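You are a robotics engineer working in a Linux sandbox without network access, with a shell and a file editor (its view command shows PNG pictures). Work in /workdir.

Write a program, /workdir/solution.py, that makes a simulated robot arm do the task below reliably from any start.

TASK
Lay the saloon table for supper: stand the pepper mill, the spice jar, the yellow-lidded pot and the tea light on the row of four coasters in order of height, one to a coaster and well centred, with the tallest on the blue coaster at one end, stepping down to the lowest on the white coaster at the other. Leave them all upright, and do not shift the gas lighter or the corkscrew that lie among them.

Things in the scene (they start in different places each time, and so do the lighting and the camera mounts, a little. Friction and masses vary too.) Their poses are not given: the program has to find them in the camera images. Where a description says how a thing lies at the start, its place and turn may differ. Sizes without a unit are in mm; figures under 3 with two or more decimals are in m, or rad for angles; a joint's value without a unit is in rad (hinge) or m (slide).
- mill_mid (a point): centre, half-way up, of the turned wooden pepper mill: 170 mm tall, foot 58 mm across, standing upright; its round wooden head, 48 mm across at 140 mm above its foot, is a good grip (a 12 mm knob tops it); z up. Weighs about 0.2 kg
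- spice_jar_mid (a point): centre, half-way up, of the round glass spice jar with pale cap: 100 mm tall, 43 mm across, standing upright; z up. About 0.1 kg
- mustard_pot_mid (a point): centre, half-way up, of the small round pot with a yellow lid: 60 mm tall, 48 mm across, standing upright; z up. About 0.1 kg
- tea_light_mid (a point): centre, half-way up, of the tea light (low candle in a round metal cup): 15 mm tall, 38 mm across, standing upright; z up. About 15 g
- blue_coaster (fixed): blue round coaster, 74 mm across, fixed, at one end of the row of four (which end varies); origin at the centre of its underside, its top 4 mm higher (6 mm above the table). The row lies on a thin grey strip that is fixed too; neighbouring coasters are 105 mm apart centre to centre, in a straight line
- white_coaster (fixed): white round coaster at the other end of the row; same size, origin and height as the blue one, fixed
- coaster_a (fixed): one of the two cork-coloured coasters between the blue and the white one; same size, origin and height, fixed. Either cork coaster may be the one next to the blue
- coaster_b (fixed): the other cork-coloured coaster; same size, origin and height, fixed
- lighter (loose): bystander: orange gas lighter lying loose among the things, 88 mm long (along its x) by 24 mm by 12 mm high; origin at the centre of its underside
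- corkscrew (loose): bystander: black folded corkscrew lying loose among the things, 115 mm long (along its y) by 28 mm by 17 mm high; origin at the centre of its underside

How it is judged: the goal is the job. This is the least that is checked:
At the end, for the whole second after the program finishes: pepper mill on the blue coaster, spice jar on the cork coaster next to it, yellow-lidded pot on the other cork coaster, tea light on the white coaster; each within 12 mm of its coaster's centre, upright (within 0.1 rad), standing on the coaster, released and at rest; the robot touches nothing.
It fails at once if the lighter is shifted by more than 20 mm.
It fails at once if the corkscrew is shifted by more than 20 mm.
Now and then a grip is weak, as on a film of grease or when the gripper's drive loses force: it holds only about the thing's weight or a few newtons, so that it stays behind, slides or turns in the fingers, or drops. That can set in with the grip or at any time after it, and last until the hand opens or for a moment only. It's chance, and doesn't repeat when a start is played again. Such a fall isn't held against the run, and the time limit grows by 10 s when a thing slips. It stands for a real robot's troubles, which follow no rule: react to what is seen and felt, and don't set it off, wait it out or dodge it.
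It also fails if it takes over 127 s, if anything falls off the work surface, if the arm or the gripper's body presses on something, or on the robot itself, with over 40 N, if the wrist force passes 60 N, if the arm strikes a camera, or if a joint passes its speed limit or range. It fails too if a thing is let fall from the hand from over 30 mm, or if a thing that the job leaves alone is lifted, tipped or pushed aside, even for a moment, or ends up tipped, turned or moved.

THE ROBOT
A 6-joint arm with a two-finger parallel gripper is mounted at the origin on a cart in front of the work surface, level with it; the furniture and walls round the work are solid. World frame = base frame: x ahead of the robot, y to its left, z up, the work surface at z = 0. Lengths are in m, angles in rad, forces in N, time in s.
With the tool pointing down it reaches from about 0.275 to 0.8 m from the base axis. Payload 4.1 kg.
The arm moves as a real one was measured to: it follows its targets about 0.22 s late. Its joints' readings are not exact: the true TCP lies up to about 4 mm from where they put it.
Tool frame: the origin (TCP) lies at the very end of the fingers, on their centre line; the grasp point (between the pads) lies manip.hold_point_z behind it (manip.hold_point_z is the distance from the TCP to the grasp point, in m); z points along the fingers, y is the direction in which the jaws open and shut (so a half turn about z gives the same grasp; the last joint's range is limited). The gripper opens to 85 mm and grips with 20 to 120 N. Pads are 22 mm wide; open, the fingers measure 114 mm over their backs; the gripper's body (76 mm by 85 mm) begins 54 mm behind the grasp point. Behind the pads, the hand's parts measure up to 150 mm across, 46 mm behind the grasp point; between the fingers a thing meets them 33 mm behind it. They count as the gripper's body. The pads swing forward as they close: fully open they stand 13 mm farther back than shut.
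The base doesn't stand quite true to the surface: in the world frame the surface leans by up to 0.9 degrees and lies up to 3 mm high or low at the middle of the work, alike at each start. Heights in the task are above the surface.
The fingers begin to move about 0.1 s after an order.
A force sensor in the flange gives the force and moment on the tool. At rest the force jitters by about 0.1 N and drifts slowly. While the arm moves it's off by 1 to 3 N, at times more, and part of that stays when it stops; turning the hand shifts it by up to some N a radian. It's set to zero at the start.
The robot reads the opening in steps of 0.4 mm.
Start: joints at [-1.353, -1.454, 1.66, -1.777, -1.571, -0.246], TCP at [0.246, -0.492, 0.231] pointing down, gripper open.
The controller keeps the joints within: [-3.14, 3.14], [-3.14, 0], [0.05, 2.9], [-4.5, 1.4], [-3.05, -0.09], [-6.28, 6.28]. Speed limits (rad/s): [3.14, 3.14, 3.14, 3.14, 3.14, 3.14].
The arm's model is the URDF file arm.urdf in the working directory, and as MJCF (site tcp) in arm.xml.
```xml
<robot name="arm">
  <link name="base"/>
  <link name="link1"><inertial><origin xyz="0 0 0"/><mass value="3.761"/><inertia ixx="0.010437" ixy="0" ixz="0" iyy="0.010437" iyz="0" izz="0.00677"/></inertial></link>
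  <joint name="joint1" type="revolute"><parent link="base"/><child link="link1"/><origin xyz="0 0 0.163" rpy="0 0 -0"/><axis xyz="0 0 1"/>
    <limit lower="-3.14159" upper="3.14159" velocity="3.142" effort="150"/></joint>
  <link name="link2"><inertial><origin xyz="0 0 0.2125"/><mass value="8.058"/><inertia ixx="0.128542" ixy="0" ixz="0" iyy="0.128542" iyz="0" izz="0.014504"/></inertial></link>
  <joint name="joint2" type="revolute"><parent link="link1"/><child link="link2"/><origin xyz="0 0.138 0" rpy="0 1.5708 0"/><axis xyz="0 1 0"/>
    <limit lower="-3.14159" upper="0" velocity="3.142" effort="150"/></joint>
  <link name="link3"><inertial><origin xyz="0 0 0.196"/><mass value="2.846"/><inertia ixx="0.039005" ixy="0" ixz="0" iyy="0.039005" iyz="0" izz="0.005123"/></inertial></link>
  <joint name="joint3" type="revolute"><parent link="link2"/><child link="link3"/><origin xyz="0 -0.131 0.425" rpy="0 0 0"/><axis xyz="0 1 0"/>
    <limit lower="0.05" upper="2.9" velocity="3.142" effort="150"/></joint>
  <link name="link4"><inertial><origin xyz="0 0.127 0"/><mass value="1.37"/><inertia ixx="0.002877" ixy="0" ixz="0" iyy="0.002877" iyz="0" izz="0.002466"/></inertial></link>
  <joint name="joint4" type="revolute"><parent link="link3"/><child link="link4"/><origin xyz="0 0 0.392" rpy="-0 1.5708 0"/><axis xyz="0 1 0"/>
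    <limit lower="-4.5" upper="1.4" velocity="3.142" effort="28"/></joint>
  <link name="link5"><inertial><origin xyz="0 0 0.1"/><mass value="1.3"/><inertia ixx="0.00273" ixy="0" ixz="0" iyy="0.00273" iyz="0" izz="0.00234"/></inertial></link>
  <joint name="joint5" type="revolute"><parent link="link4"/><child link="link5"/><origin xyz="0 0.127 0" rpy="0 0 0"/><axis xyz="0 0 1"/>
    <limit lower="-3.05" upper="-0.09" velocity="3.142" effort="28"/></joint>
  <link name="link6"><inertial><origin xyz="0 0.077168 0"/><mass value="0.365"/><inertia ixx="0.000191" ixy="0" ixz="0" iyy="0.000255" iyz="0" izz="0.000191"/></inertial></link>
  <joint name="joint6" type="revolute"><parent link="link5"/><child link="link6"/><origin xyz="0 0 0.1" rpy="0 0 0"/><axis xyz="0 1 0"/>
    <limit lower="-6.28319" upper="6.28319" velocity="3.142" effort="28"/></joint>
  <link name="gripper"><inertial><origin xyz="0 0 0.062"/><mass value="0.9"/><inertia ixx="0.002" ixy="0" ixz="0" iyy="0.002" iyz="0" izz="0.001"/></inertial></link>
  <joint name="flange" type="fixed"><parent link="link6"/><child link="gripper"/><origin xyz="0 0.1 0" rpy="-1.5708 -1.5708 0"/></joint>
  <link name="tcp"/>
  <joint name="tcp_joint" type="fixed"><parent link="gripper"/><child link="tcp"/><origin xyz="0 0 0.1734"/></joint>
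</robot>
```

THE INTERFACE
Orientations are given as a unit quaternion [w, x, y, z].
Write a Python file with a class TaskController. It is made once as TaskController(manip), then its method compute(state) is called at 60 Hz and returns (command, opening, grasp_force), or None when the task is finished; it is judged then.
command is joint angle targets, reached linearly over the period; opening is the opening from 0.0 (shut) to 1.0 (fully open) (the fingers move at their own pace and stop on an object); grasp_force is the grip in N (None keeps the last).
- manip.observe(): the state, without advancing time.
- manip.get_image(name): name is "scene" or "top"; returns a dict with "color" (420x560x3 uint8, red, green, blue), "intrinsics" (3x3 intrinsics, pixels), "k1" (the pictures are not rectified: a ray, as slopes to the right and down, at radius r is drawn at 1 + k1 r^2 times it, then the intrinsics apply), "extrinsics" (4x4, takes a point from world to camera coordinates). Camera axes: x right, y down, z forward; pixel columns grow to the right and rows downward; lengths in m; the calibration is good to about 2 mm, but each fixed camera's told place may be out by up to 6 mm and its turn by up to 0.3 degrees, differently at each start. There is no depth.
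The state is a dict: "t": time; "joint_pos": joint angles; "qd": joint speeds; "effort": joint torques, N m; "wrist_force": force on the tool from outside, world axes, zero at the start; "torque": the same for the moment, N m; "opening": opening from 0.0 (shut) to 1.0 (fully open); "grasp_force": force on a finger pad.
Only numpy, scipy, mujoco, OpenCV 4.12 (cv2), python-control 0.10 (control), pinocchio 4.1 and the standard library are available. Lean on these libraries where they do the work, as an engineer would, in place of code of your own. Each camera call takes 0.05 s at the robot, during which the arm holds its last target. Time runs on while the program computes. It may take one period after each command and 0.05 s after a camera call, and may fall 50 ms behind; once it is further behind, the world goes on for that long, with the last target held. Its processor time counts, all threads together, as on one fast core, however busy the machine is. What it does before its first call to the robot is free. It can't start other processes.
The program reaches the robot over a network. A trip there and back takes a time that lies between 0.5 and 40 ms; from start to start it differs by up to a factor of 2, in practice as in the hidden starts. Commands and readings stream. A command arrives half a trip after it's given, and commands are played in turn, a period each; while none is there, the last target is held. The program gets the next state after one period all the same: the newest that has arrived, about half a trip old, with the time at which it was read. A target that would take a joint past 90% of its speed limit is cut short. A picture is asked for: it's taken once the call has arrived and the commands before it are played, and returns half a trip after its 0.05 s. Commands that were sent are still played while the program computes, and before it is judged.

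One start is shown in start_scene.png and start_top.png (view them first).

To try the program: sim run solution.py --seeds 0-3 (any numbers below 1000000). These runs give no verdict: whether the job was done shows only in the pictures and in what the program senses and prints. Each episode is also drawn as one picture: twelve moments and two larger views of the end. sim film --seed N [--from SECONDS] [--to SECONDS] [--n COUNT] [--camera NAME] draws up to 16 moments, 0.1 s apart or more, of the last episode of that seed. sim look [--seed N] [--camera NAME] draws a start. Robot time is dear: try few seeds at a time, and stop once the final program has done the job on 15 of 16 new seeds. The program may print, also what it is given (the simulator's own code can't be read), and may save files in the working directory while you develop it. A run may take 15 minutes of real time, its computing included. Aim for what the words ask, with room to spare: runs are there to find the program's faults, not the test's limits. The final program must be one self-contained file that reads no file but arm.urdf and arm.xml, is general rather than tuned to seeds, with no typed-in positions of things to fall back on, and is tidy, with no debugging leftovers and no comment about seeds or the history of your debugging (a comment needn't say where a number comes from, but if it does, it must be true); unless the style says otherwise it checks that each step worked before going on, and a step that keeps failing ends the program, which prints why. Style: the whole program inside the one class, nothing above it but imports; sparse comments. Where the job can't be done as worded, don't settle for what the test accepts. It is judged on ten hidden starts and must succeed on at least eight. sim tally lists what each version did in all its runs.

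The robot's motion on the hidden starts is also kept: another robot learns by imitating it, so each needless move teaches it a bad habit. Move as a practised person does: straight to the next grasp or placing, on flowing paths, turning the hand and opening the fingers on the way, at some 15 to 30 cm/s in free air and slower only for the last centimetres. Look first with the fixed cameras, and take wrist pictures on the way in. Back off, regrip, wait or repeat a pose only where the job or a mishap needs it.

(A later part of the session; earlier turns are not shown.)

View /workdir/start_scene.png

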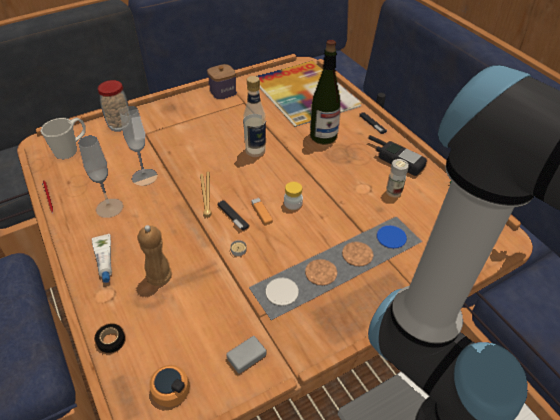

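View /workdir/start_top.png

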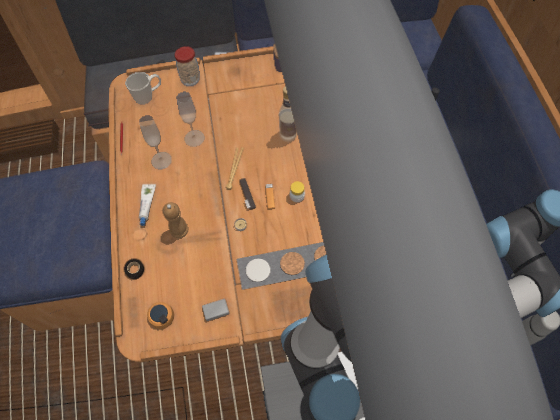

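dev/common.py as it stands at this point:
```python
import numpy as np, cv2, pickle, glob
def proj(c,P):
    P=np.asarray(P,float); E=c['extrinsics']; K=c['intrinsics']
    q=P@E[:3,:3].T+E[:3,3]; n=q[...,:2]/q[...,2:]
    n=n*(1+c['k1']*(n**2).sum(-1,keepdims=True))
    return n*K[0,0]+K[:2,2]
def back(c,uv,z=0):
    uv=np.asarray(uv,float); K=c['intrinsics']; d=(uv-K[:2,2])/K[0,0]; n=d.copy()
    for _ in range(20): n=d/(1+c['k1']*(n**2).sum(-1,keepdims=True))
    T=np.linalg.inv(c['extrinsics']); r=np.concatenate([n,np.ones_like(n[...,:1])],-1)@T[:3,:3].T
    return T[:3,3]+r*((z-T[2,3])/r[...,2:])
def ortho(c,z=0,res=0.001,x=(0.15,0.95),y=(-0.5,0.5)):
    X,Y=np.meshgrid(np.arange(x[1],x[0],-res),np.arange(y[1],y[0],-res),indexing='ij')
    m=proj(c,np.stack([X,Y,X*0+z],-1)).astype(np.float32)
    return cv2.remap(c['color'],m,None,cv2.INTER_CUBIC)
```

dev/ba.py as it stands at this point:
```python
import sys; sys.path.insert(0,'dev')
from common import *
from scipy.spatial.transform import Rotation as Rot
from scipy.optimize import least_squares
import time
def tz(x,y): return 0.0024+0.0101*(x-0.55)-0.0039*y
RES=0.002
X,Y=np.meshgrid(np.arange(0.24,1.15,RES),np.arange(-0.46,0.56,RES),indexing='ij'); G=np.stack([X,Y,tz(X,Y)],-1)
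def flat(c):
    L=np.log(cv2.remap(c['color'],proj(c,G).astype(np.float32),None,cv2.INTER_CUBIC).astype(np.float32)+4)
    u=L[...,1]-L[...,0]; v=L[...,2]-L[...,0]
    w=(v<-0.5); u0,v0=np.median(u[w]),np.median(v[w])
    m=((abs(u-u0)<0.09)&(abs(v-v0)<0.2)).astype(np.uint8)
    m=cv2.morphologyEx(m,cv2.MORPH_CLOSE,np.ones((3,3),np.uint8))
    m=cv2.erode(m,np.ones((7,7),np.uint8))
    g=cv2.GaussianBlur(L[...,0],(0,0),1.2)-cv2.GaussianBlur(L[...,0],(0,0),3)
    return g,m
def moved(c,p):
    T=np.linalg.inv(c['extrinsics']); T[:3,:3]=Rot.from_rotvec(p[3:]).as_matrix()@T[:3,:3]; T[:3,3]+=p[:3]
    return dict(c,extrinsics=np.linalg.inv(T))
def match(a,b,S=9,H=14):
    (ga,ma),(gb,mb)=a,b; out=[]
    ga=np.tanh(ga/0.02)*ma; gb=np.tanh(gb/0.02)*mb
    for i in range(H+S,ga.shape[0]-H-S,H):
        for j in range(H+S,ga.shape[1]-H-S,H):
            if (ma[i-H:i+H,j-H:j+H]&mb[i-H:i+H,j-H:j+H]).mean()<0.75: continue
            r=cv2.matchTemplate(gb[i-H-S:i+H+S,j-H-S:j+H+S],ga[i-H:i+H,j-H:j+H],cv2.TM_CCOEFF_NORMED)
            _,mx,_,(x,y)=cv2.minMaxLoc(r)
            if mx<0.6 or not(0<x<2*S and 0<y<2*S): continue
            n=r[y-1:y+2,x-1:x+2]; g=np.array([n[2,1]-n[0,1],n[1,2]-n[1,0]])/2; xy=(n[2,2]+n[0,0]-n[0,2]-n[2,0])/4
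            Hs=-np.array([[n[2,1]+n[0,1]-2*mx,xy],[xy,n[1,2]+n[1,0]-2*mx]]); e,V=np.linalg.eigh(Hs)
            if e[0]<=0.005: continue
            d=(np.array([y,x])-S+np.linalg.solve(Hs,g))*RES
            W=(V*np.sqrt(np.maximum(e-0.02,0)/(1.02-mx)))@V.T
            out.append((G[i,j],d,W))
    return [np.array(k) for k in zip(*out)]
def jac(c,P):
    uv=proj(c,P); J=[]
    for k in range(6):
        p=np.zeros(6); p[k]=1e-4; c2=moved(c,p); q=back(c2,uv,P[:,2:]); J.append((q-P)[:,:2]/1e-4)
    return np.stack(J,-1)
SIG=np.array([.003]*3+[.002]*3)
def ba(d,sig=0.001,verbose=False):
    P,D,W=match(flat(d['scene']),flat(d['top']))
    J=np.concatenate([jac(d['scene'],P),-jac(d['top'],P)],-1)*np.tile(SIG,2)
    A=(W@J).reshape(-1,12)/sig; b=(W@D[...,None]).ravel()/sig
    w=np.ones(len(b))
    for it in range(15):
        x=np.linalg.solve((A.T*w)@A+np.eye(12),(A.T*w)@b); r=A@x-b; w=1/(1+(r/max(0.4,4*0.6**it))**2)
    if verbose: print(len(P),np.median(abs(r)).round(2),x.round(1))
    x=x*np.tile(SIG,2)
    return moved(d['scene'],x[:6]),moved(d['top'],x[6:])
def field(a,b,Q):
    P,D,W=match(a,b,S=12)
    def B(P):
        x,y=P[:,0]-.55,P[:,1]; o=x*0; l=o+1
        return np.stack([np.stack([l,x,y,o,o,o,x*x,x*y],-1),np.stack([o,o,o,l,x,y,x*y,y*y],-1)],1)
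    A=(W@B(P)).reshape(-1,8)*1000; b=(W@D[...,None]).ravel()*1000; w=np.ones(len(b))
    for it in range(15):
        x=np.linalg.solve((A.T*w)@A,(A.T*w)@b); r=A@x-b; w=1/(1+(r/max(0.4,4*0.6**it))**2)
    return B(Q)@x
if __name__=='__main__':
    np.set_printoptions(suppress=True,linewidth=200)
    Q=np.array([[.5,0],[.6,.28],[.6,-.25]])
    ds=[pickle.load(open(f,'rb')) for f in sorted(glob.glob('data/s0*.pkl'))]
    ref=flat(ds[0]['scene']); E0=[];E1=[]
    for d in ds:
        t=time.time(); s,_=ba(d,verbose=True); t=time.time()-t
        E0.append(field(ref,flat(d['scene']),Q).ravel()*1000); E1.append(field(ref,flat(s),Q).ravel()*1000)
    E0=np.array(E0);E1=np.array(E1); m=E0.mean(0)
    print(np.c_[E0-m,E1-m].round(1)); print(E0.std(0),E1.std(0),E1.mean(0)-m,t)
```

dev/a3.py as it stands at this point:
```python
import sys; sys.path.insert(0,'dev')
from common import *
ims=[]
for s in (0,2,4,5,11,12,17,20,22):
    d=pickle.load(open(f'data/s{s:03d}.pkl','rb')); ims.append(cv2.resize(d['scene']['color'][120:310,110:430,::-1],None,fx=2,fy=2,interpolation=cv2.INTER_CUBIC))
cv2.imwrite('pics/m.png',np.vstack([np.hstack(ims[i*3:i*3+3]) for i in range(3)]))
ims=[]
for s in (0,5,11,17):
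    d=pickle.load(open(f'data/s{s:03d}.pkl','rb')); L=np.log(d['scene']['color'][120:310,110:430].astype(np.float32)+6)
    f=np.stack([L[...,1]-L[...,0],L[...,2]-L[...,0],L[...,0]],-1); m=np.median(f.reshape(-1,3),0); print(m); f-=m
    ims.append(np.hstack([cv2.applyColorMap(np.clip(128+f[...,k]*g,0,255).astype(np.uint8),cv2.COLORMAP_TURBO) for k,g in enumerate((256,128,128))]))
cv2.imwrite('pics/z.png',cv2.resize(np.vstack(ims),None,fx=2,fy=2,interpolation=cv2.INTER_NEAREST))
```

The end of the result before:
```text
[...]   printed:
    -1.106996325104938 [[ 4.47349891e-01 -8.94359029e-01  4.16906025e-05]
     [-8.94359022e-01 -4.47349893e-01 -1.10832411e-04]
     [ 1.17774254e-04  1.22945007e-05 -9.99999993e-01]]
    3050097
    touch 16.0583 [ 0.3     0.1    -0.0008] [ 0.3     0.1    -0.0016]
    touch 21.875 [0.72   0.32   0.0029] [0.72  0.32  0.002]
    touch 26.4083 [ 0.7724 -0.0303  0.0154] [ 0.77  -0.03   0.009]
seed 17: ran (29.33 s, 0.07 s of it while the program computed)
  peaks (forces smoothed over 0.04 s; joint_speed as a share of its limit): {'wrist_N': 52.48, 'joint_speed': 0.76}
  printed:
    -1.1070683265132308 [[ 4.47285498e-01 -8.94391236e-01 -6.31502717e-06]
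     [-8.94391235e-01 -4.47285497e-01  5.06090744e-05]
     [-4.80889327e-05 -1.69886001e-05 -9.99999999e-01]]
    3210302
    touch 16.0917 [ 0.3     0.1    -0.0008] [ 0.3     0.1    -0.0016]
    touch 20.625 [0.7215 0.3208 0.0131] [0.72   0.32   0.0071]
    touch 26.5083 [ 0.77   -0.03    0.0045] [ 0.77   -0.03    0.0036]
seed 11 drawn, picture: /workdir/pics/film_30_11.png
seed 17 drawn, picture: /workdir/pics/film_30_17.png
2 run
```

```bash
cd /workdir; cat > dev/a4.py <<'E'
import sys; sys.path.insert(0,'dev')
from common import *
np.set_printoptions(suppress=True,linewidth=200,precision=3)
ims=[]
for f in sorted(glob.glob('data/hand_*')):
    log,pics,touch=pickle.load(open(f,'rb'))
    t=np.array([l[0]['t'] for l in log]); pm=np.array([l[3] for l in log]); F=np.array([l[0]['wrist_force'] for l in log]); Tq=np.array([l[0]['torque'] for l in log])
    i=np.argmax(np.linalg.norm(F,axis=1))
    for k in range(i-20,i+20,3): print(round(t[k],2),pm[k],F[k].round(1),Tq[k])
    for p in pics[1:]:
        c=p['scene']; u,v=proj(c,p['pose'][0]+[0,0,0.05]).astype(int); im=cv2.copyMakeBorder(c['color'],60,60,60,60,0)[v+10:v+110,u+10:u+110,::-1]
        im=cv2.resize(im,None,fx=4,fy=4,interpolation=cv2.INTER_CUBIC); w=(proj(c,p['pose'][0])-[u-50,v-50]+.5)*4
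        cv2.circle(im,tuple(w.astype(int)),3,(0,255,0),-1); ims.append(im)
cv2.imwrite('pics/m.png',np.vstack([np.hstack(ims[i*4:i*4+4]) for i in range(4)]))
E
python3 dev/a4.py
```

View /workdir/pics/m.png

```text
26.12 [ 0.772 -0.03   0.015] [-10.9   6.7  47.9] [ 0.662  3.229 -0.083]
26.18 [ 0.772 -0.03   0.015] [-10.9   6.8  48.3] [ 0.647  3.245 -0.085]
26.22 [ 0.772 -0.03   0.015] [-11.2   6.8  48.3] [ 0.66   3.274 -0.076]
26.28 [ 0.772 -0.03   0.015] [-11.3   6.7  48.5] [ 0.643  3.292 -0.094]
26.32 [ 0.772 -0.03   0.015] [-11.2   6.8  48.8] [ 0.665  3.33  -0.083]
26.38 [ 0.772 -0.03   0.015] [-11.7   6.7  49.4] [ 0.686  3.477 -0.094]
26.42 [ 0.772 -0.03   0.015] [-12.6   7.   50.7] [ 0.715  3.681 -0.09 ]
26.48 [ 0.772 -0.03   0.015] [-13.    7.1  51.4] [ 0.72   3.782 -0.109]
26.52 [ 0.772 -0.03   0.015] [-10.4   6.4  46.4] [ 0.61   3.091 -0.092]
26.58 [ 0.772 -0.03   0.016] [-8.5  6.2 43.1] [ 0.54   2.584 -0.094]
26.62 [ 0.772 -0.03   0.016] [-7.1  6.  40.8] [ 0.517  2.154 -0.091]
26.68 [ 0.772 -0.03   0.016] [-5.6  5.8 38.7] [ 0.435  1.765 -0.069]
26.72 [ 0.772 -0.03   0.016] [-1.9  5.4 32.6] [ 0.29   0.82  -0.095]
26.78 [ 0.772 -0.03   0.016] [ 6.   4.1 18.3] [-0.056 -1.199 -0.06 ]
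20.32 [0.721 0.321 0.013] [-18.5  -8.7  46.9] [-1.038  4.964 -0.252]
20.38 [0.721 0.321 0.013] [-18.6  -8.8  47.1] [-1.044  4.989 -0.284]
20.42 [0.721 0.321 0.013] [-18.6  -8.7  47.1] [-1.055  4.997 -0.265]
20.48 [0.721 0.321 0.013] [-18.7  -8.8  47.3] [-1.066  5.011 -0.254]
20.52 [0.721 0.321 0.013] [-19.   -8.8  47.2] [-1.075  5.031 -0.268]
20.58 [0.721 0.321 0.013] [-19.   -9.   47.9] [-1.095  5.098 -0.267]
20.62 [0.721 0.321 0.013] [-19.5  -8.9  48.8] [-1.149  5.238 -0.268]
20.68 [0.722 0.321 0.013] [-16.8  -7.9  48.5] [-0.876  4.535 -0.268]
20.72 [0.722 0.321 0.013] [-17.3  -8.2  45.9] [-0.94   4.628 -0.259]
20.78 [0.722 0.321 0.013] [-15.8  -7.8  43.1] [-0.817  4.269 -0.263]
20.82 [0.721 0.321 0.013] [-14.7  -7.2  41. ] [-0.728  3.943 -0.253]
20.88 [0.721 0.321 0.013] [-13.6  -7.   39.3] [-0.648  3.671 -0.234]
20.92 [0.721 0.321 0.013] [-11.6  -6.7  36.1] [-0.495  3.172 -0.249]
20.98 [0.721 0.321 0.014] [-6.9 -5.2 26.3] [-0.119  1.81  -0.228]
```

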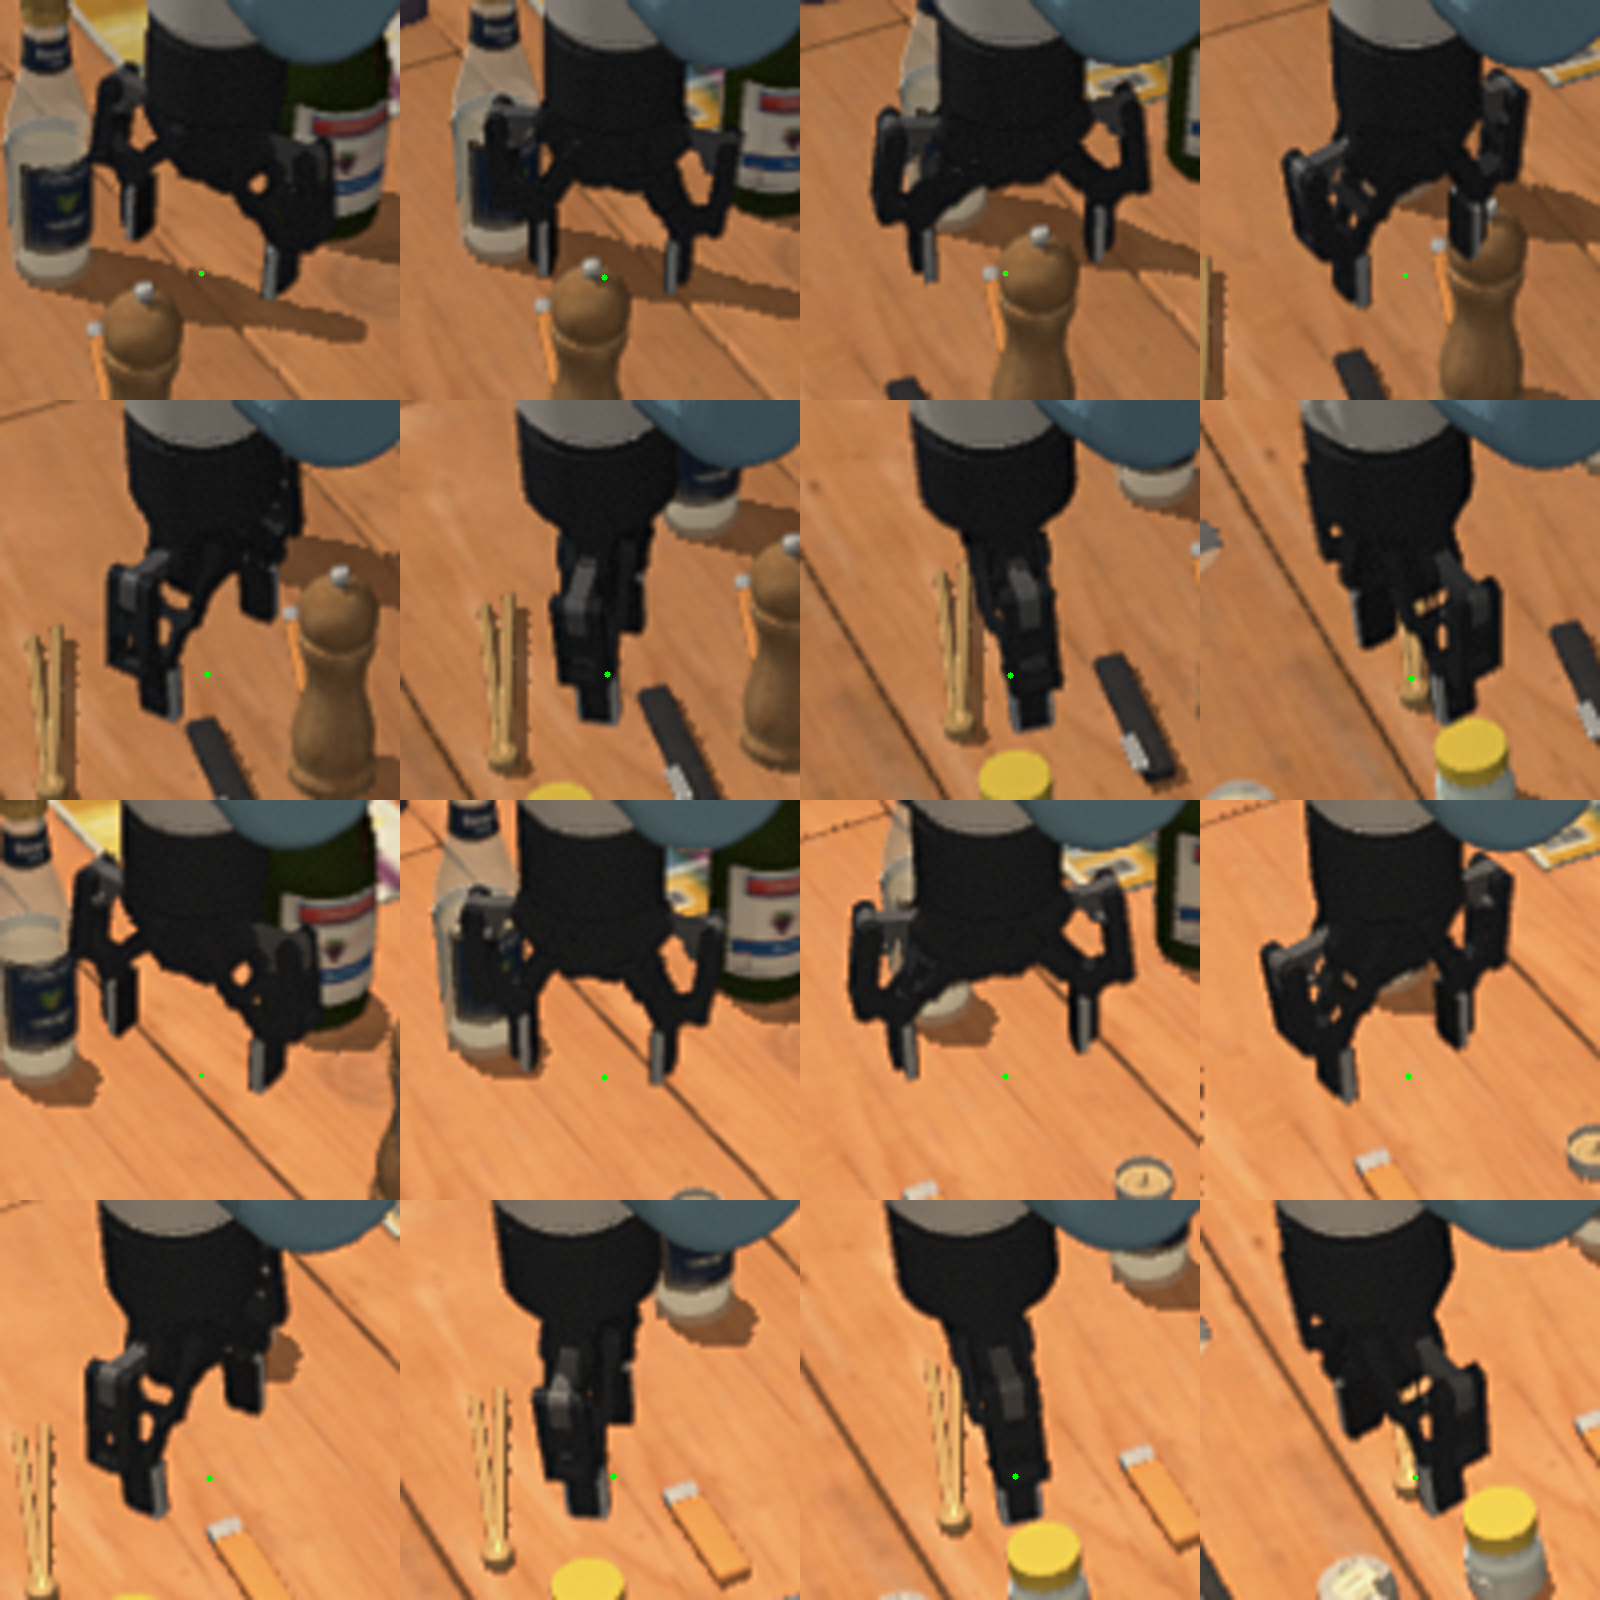

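```bash
cd /workdir; cat > dev/percep.py <<'E'
from itertools import permutations, product
from types import SimpleNamespace as Record

import cv2
import mujoco
import numpy as np
from scipy.ndimage import map_coordinates
from scipy.optimize import least_squares, minimize
from scipy.spatial.transform import Rotation


class TaskController:
    """Works in the table frame: the base frame tipped so that the table top is z = 0."""

    # Table top in the base frame, z = a + b x + c y, measured by touching it with the fingertips.
    TABLE = (-0.0032, 0.0101, -0.0039)
    AREA = ((0.27, 0.81), (-0.40, 0.42))
    PITCH, COASTER_RADIUS, COASTER_TOP = 0.105, 0.037, 0.006
    UP = np.array([0.0, 0.0, 1.0])

    # In coaster order, blue first. Outlines are (colour, [(height, radius) in mm]).
    KINDS = {
        "pepper mill": Record(height=0.170, radius=0.029, width=0.048, grip=0.126, outline=[
            ("brown", [(0, 29), (12, 29), (16, 27), (35, 27), (60, 21), (80, 18.5), (100, 21), (112, 23),
                       (118, 18), (128, 21), (140, 24), (150, 21), (157, 14), (160, 6)]),
            ("grey", [(160, 4), (164, 6), (170, 3)])]),
        "spice jar": Record(height=0.100, radius=0.0215, width=0.043, grip=0.058, outline=[
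            ("grey", [(0, 20), (3, 21.5), (72, 21.5), (78, 20), (100, 20.5)]),
            ("pale", [(100, 20.5), (100.1, 20.5)])]),
        "yellow-lidded pot": Record(height=0.060, radius=0.024, width=0.048, grip=0.020, outline=[
            ("grey", [(0, 21), (5, 24), (35, 24), (45, 20)]),
            ("yellow", [(46, 21.5), (60, 21.5)])]),
        "tea light": Record(height=0.015, radius=0.019, width=0.038, grip=0.002, outline=[
            ("grey", [(0, 19), (15, 19)]),
            ("wax", [(13, 15.5), (13.1, 15.5)])]),
    }

    def __init__(self, manip):
        cv2.setNumThreads(1)
        self.manip = manip
        self.model = mujoco.MjModel.from_xml_path("arm.xml")
        self.data = mujoco.MjData(self.model)
        a, b, c = self.TABLE
        self.table_origin = a * self.UP
        self.table_axes = Rotation.from_rotvec([c, -b, 0.0]).as_matrix()
        self.correction = {"scene": np.zeros(6), "top": np.zeros(6)}
        self.wood = {}

    # Kinematics

    def forward(self, joints):
        self.data.qpos[:] = joints
        mujoco.mj_kinematics(self.model, self.data)
        position = (self.data.site_xpos[0] - self.table_origin) @ self.table_axes
        return position, self.table_axes.T @ self.data.site_xmat[0].reshape(3, 3)

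    def arm_balls(self, joints):
        """Centres and radii of balls that cover the arm, without the gripper."""
        self.forward(joints)
        links = [(1, (0, 0, -0.15), (0, 0, 0.02), 0.075), (2, (0, -0.1, 0), (0, 0.02, 0), 0.08),
                 (2, (0, 0, 0), (0, 0, 0.425), 0.057), (3, (0, 0, 0), (0, 0.15, 0), 0.075),
                 (3, (0, 0, 0), (0, 0, 0.392), 0.045), (4, (0, -0.02, 0), (0, 0.127, 0), 0.052),
                 (5, (0, 0, -0.02), (0, 0, 0.1), 0.052), (6, (0, -0.02, 0), (0, 0.08, 0), 0.048)]
        centres = [self.data.xpos[body] + np.linspace(a, b, 12) @ self.data.xmat[body].reshape(3, 3).T
                   for body, a, b, _ in links]
        return (np.vstack(centres) - self.table_origin) @ self.table_axes, np.repeat([k[3] for k in links], 12)

    # Cameras

    def camera(self, name, picture, correction):
        told = np.linalg.inv(picture["extrinsics"])
        axes = Rotation.from_rotvec(correction[3:]).as_matrix() @ self.table_axes.T @ told[:3, :3]
        place = (told[:3, 3] - self.table_origin) @ self.table_axes + correction[:3]
        lens = picture["intrinsics"]
        return Record(name=name, axes=axes, place=place, focal=np.diag(lens)[:2], centre=lens[:2, 2], k1=picture["k1"])

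    @staticmethod
    def project(cam, points):
        rays = (np.asarray(points) - cam.place) @ cam.axes
        slopes = rays[..., :2] / rays[..., 2:]
        return slopes * (1 + cam.k1 * (slopes ** 2).sum(-1, keepdims=True)) * cam.focal + cam.centre

    @staticmethod
    def unproject(cam, pixels, height):
        slopes = drawn = (np.asarray(pixels) - cam.centre) / cam.focal
        for _ in range(8):
            slopes = drawn / (1 + cam.k1 * (slopes ** 2).sum(-1, keepdims=True))
        rays = slopes @ cam.axes[:, :2].T + cam.axes[:, 2]
        return cam.place + rays * (height - cam.place[2]) / rays[..., 2:]

    @staticmethod
    def ramp(values, zero, one):
        return np.clip((values - zero) / (one - zero), 0, 1)

    def analyse(self, name, picture, joints):
        """Colour classes and edge directions. Colours are ratios to the wood's, so light and shade drop out."""
        cam = self.camera(name, picture, self.correction[name])
        red, green, blue = cv2.split(cv2.log(picture["color"].astype(np.float32) + 6))
        u, v = green - red, blue - red
        if name not in self.wood:
            spots = np.array(list(product(*(np.linspace(*span, 40) for span in self.AREA), [0.0])))
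            x, y = self.project(cam, spots).round().astype(int).T
            samples = np.array([layer[y, x] for layer in (u, v, red)])
            self.wood[name] = np.median(samples[:, samples[1] < -0.45], axis=1) if (samples[1] < -0.45).any() else np.zeros(3)
        u, v, light = (layer - float(wood) for layer, wood in zip((u, v, red), self.wood[name]))
        ramp = self.ramp
        cool, yellow = ramp(v, 0.25, 0.65), ramp(u - 0.42 * v, 0.1, 0.24) * ramp(v, 0.5, 0.2)
        maps = {"blue": ramp(v, 1.3, 1.7), "yellow": yellow, "cork": 1 - cool}
        maps["grey"] = cool * (1 - maps["blue"])
        maps["pale"] = maps["grey"] * ramp(light, -0.8, -0.4)
        maps["white"] = maps["grey"] * ramp(light, -0.45, -0.15)
        maps["brown"] = (1 - cool) * (1 - yellow) * ramp(light, -0.05, -0.35)
        maps["wax"] = ramp(v, 0.1, 0.25) * ramp(v, 0.8, 0.6) * ramp(light, -0.9, -0.5)
        maps["orange"] = ramp(v, -0.1, -0.2) * ramp(light, -0.4, -0.2)
        maps["black"] = np.maximum(maps["grey"], ramp(light, -0.9, -1.3))
        maps["cos"], maps["sin"], strength = self.edges([2 * u, v, light])
        for key in ("cos", "sin"):
            maps[key] /= strength + 0.003
        clear = np.ones(red.shape, np.uint8)
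        centres, radii = self.arm_balls(joints)
        sizes = radii * cam.focal[0] / ((centres - cam.place) @ cam.axes[:, 2])
        for pixel, size in zip(self.project(cam, centres).round().astype(int).tolist(), sizes):
            cv2.circle(clear, pixel, int(size) + 1, 0, -1)
        return Record(cam=cam, maps=maps, clear=clear)

    @staticmethod
    def edges(layers):
        """Gradient energy, split by the cosine and sine of twice the edge's angle, and its total."""
        xx = yy = xy = 0
        for layer in layers:
            dx, dy = (cv2.Sobel(layer, cv2.CV_32F, i, 1 - i, scale=0.125) for i in (1, 0))
            xx, yy, xy = xx + dx * dx, yy + dy * dy, xy + dx * dy
        return xx - yy, 2 * xy, xx + yy

    # Shapes, as lists of (colour, corner points of a convex piece)

    def item_shape(self, name, middle, axis):
        kind = self.KINDS[name]
        side = np.cross(axis, np.eye(3)[np.argmin(np.abs(axis))])
        side /= np.linalg.norm(side)
        angles = np.linspace(0, 2 * np.pi, 20, endpoint=False)[:, None]
        ring = np.cos(angles) * side + np.sin(angles) * np.cross(axis, side)
        foot = middle - axis * kind.height / 2
        return [(colour, np.vstack([foot + (z * axis + r * ring) / 1000 for z, r in pair]))
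                for colour, profile in kind.outline for pair in zip(profile, profile[1:])]

    @staticmethod
    def linkage(gap):
        """Joints of a finger as (distance from the centre line, distance behind the TCP)."""
        swing = np.arcsin(0.0376 / 0.0571) - np.arcsin((gap / 2 - 0.0049) / 0.0571)
        turn = np.array([[np.cos(swing), np.sin(swing)], [-np.sin(swing), np.cos(swing)]])
        inner, outer = np.array([0.0127, 0.1012]), np.array([0.0306, 0.1077])
        return Record(inner=inner, outer=outer, wrist=inner + turn @ [0.0376, -0.043],
                      knuckle=outer + turn @ [0.0315, 0.0038], heel=outer + turn @ [0.0371, -0.0434])

    def hand_shape(self, position, axes, gap):
        link = self.linkage(gap)
        angles = np.linspace(0, 2 * np.pi, 16, endpoint=False)
        ring = np.c_[np.cos(angles), np.sin(angles)]
        tip = link.wrist[1] - 0.0445
        plates = [(np.array([(gap / 2, tip), (gap / 2 + 0.008, tip), (gap / 2 + 0.0135, tip + 0.012),
                             (gap / 2 + 0.0135, tip + 0.04), (gap / 2, tip + 0.04)]), 0.011)]
        for a, b, half in ((link.inner, link.wrist, 0.0185), (link.wrist, link.heel, 0.0135), (link.heel, link.knuckle, 0.0135),
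                           (link.knuckle, link.outer, 0.007), (link.inner * [0, 0.84], link.outer, 0.017)):
            plates.append((np.vstack([a + 0.006 * ring, b + 0.006 * ring]), half))
        pieces = [np.vstack([np.c_[np.full(len(flat), x), flat * [side, -1]] for x in (-half, half)])
                  for flat, half in plates for side in (-1, 1)]
        pieces.append(np.vstack([np.c_[r * ring, np.full(16, -z)] for z, r in ((0.095, 0.02), (0.118, 0.0375), (0.165, 0.0375))]))
        return [("black", position + piece @ axes.T) for piece in pieces]

    def paint(self, cam, shape, image, value, corner=0, zoom=1):
        for colour, points in sorted(shape, key=lambda piece: -np.linalg.norm(piece[1].mean(0) - cam.place)):
            pixels = (self.project(cam, points) - corner + 0.5) * zoom - 0.5
            cv2.fillConvexPoly(image, cv2.convexHull((pixels * 16).round().astype(np.int32)), value(colour), shift=4)

    def template(self, cam, shape):
        """What each of a view's maps should look like where the shape stands."""
        pixels = self.project(cam, np.vstack([points for _, points in shape]))
        corner = np.floor(pixels.min(0)).astype(int) - 4
        width, height = np.ceil(pixels.max(0)).astype(int) + 5 - corner
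        colours = sorted({colour for colour, _ in shape})
        labels = np.zeros((4 * height, 4 * width), np.uint8)
        self.paint(cam, shape, labels, lambda colour: colours.index(colour) + 1, corner, 4)
        covers = [cv2.resize((labels == i + 1).astype(np.float32), (width, height), interpolation=cv2.INTER_AREA)
                  for i in range(len(colours))]
        whole = sum(covers)
        halo = cv2.dilate(whole, cv2.getStructuringElement(cv2.MORPH_ELLIPSE, (7, 7))) - whole
        shares = np.sqrt([cover.sum() for cover in covers])
        layers = {colour: 0.5 * share / shares.sum() * (cover / (cover.sum() + 1e-6) - 0.5 * halo / halo.sum())
                  for colour, cover, share in zip(colours, covers, shares)}
        cos, sin, strength = self.edges(covers + [whole])
        layers["cos"], layers["sin"] = 0.5 * cos / strength.sum(), 0.5 * sin / strength.sum()
        return corner, layers, 0.5 * strength / strength.sum() + 0.5 * whole / whole.sum()

    def match(self, view, clear, shape, reach):
        """Slides the shape's picture up to `reach` pixels; returns the best score, shift and share in view."""
        corner, layers, weight = self.template(view.cam, shape)
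        size = np.array(weight.shape[::-1]) + 2 * reach
        centre = corner - reach + (size - 1) / 2

        def window(image):
            return cv2.getRectSubPix(image, size.tolist(), centre.tolist(), patchType=cv2.CV_32F)

        usable = window(clear)
        shown = cv2.matchTemplate(usable, weight, cv2.TM_CCORR)
        scores = sum(cv2.matchTemplate(window(view.maps[key]) * usable, layer, cv2.TM_CCORR) for key, layer in layers.items())
        scores /= 0.7 * shown + 0.3
        _, score, _, (x, y) = cv2.minMaxLoc(scores[1:-1, 1:-1])
        around = np.array([scores[y + 1, x:x + 3], scores[y:y + 3, x + 1]])
        fine = (around[:, 2] - around[:, 0]) / np.maximum(2 * (2 * score - around[:, 0] - around[:, 2]), 1e-6)
        return score, np.array([x, y]) + 1 - reach + np.clip(fine, -1, 1), shown[y + 1, x + 1]

    def fit_item(self, view, clear, name, middle, axis, reaches):
        for reach in reaches:
            score, shift, shown = self.match(view, clear, self.item_shape(name, middle, axis), reach)
            middle = self.unproject(view.cam, self.project(view.cam, middle) + shift, middle[2])
        return Record(middle=middle, axis=axis, score=score, shown=shown)

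    def search_item(self, view, clear, name, axes, height):
        """Best fit of an item anywhere in the work area, at any of the given attitudes."""
        (x0, x1), (y0, y1) = self.AREA
        seeds = product(np.linspace(x0 + 0.06, x1 - 0.06, 4), np.linspace(y0 + 0.06, y1 - 0.06, 7), axes)
        fits = [self.fit_item(view, clear, name, np.array([x, y, height]), axis, [38]) for x, y, axis in seeds]
        fits = sorted((fit for fit in fits if self.in_area(fit.middle)), key=lambda fit: -fit.score)[:4]
        self.cands = [self.fit_item(view, clear, name, fit.middle, fit.axis, [4, 2]) for fit in fits]
        return max(self.cands, key=lambda fit: fit.score)

    def in_area(self, point):
        return all(low < value < high for value, (low, high) in zip(point, self.AREA))

    def find_row(self, view):
        """Centres of the four coasters, blue first, and how well they fit."""
        step, level = 0.004, 0.004
        grid = np.stack(np.meshgrid(*(np.arange(*span, step) for span in self.AREA), [level], indexing="ij"), -1)[:, :, 0]
        pixels = self.project(view.cam, grid).astype(np.float32)
        colours = ("blue", "cork", "cork", "white")
        maps = {key: view.maps[key] * view.clear for key in set(colours) | {"grey"}}
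        radius = np.hypot(*np.mgrid[-12:13, -12:13]) * step
        disc, rim = radius < self.COASTER_RADIUS - step / 2, abs(radius - self.COASTER_RADIUS - 1.5 * step) < step

        def spread(image, kernel):
            return cv2.filter2D(cv2.remap(image, pixels, None, cv2.INTER_LINEAR), -1, kernel / kernel.sum())

        felt = spread(maps["grey"] - maps["white"] * view.clear / 2, rim)
        votes = {key: spread(maps[key], disc) * felt for key in set(colours)}
        places = (np.arange(4) - 1.5) * self.PITCH
        best = (-np.inf,)
        for angle in np.radians(np.arange(0, 360, 3)):
            total = 0
            for key, place in zip(colours, places / step):
                slide = np.array([[1, 0, -place * np.sin(angle)], [0, 1, -place * np.cos(angle)]])
                total = total + cv2.warpAffine(votes[key], slide, grid.shape[1::-1], flags=cv2.INTER_NEAREST)
            _, score, _, (j, i) = cv2.minMaxLoc(total)
            best = max(best, (score, *grid[i, j, :2], angle))
        turns = np.linspace(0, 2 * np.pi, 48, endpoint=False)
        ring = np.c_[np.cos(turns), np.sin(turns), 0 * turns] * self.COASTER_RADIUS

        def centres(row):
            x, y, angle, scale = row
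            return [x, y, level] + np.outer(places * scale, [np.cos(angle), np.sin(angle), 0])

        def misfit(row):
            rims = self.project(view.cam, centres(row)[:, None, None] + [0.95 * ring, 1.05 * ring])
            values = [map_coordinates(view.maps[key], rim[..., ::-1].T, order=1) for key, rim in zip(colours, rims)]
            return -np.mean([value[:, 0] - value[:, 1] for value in values])

        start = np.array([*best[1:], 1.0])
        fit = minimize(misfit, start, method="Nelder-Mead", options=dict(
            initial_simplex=np.vstack([start, start + np.diag([0.002, 0.002, 0.015, 0.01])]), xatol=2e-4, fatol=1e-3))
        return centres(fit.x), -fit.fun
E
cat > dev/t1.py <<'E'
import sys,time; sys.path.insert(0,'dev')
from common import *
from percep import TaskController as T
np.set_printoptions(suppress=True,linewidth=200,precision=3)
crops={k:[] for k in T.KINDS}; full=[]
for f in sorted(glob.glob('data/s0*.pkl')):
    d=pickle.load(open(f,'rb')); c=T(None); t0=time.time()
    v=c.analyse('scene',d['scene'],d['state']['joint_pos']); t1=time.time()
    row,q=c.find_row(v); t2=time.time(); clear=v.clear.copy(); s=f'{f[-7:-4]} row {q:.2f} {np.linalg.norm(row[0]-row[3]):.4f}'
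    im=d['scene']['color'][...,::-1].copy(); im[v.clear==0]//=2
    for p in c.project(v.cam,row): cv2.circle(im,p.round().astype(int).tolist(),2,(0,255,0),-1)
    for n,k in T.KINDS.items():
        r=c.search_item(v,clear,n,[c.UP],k.height/2); sh=c.item_shape(n,r.middle,r.axis)
        cl=clear.copy(); c.paint(v.cam,sh,cl,lambda _:0); r2=c.search_item(v,cv2.erode(cl,np.ones((3,3))),n,[c.UP],k.height/2)
        clear=cl
        s+=f' | {r.score:.2f} ({r2.score:.2f}) {r.shown:.1f} {r.middle[:2]}'
        u=c.project(v.cam,r.middle).round().astype(int); cv2.putText(im,n[0],u.tolist(),0,0.5,(0,255,0))
        H=int(k.height*200+16); W=20; cor=u-[W,H]; z=cv2.resize(d['scene']['color'][cor[1]:cor[1]+2*H,cor[0]:cor[0]+2*W,::-1],None,fx=4,fy=4,interpolation=cv2.INTER_CUBIC)
        lab=np.zeros(z.shape[:2],np.uint8); cols=[o[0] for o in k.outline]; c.paint(v.cam,sh,lab,lambda a:cols.index(a)*100+100,cor,4)
        e=cv2.Canny(lab,50,100)>0; e[::2]=0; z[e]=(0,255,0); crops[n].append(z)
    print(s,f'{t1-t0:.3f} {t2-t1:.3f} {(time.time()-t2)/8:.3f}'); full.append(im[90:370,90:490])
cv2.imwrite('pics/m.png',np.vstack([np.hstack(full[i*4:i*4+4]) for i in range(6)]))
cv2.imwrite('pics/z.png',np.vstack([np.hstack(crops[n][i*12:i*12+12]) for n in crops for i in range(2)]))
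E
python3 dev/t1.py
```

View /workdir/pics/z.png

View /workdir/pics/m.png

```text
Traceback (most recent call last):
  File "/workdir/dev/t1.py", line 8, in <module>
    v=c.analyse('scene',d['scene'],d['state']['joint_pos']); t1=time.time()
  File "/workdir/dev/percep.py", line 103, in analyse
    samples = np.array([layer[y, x] for layer in (u, v, red)])
                        ~~~~~^^^^^^
IndexError: index 425 is out of bounds for axis 0 with size 420
```

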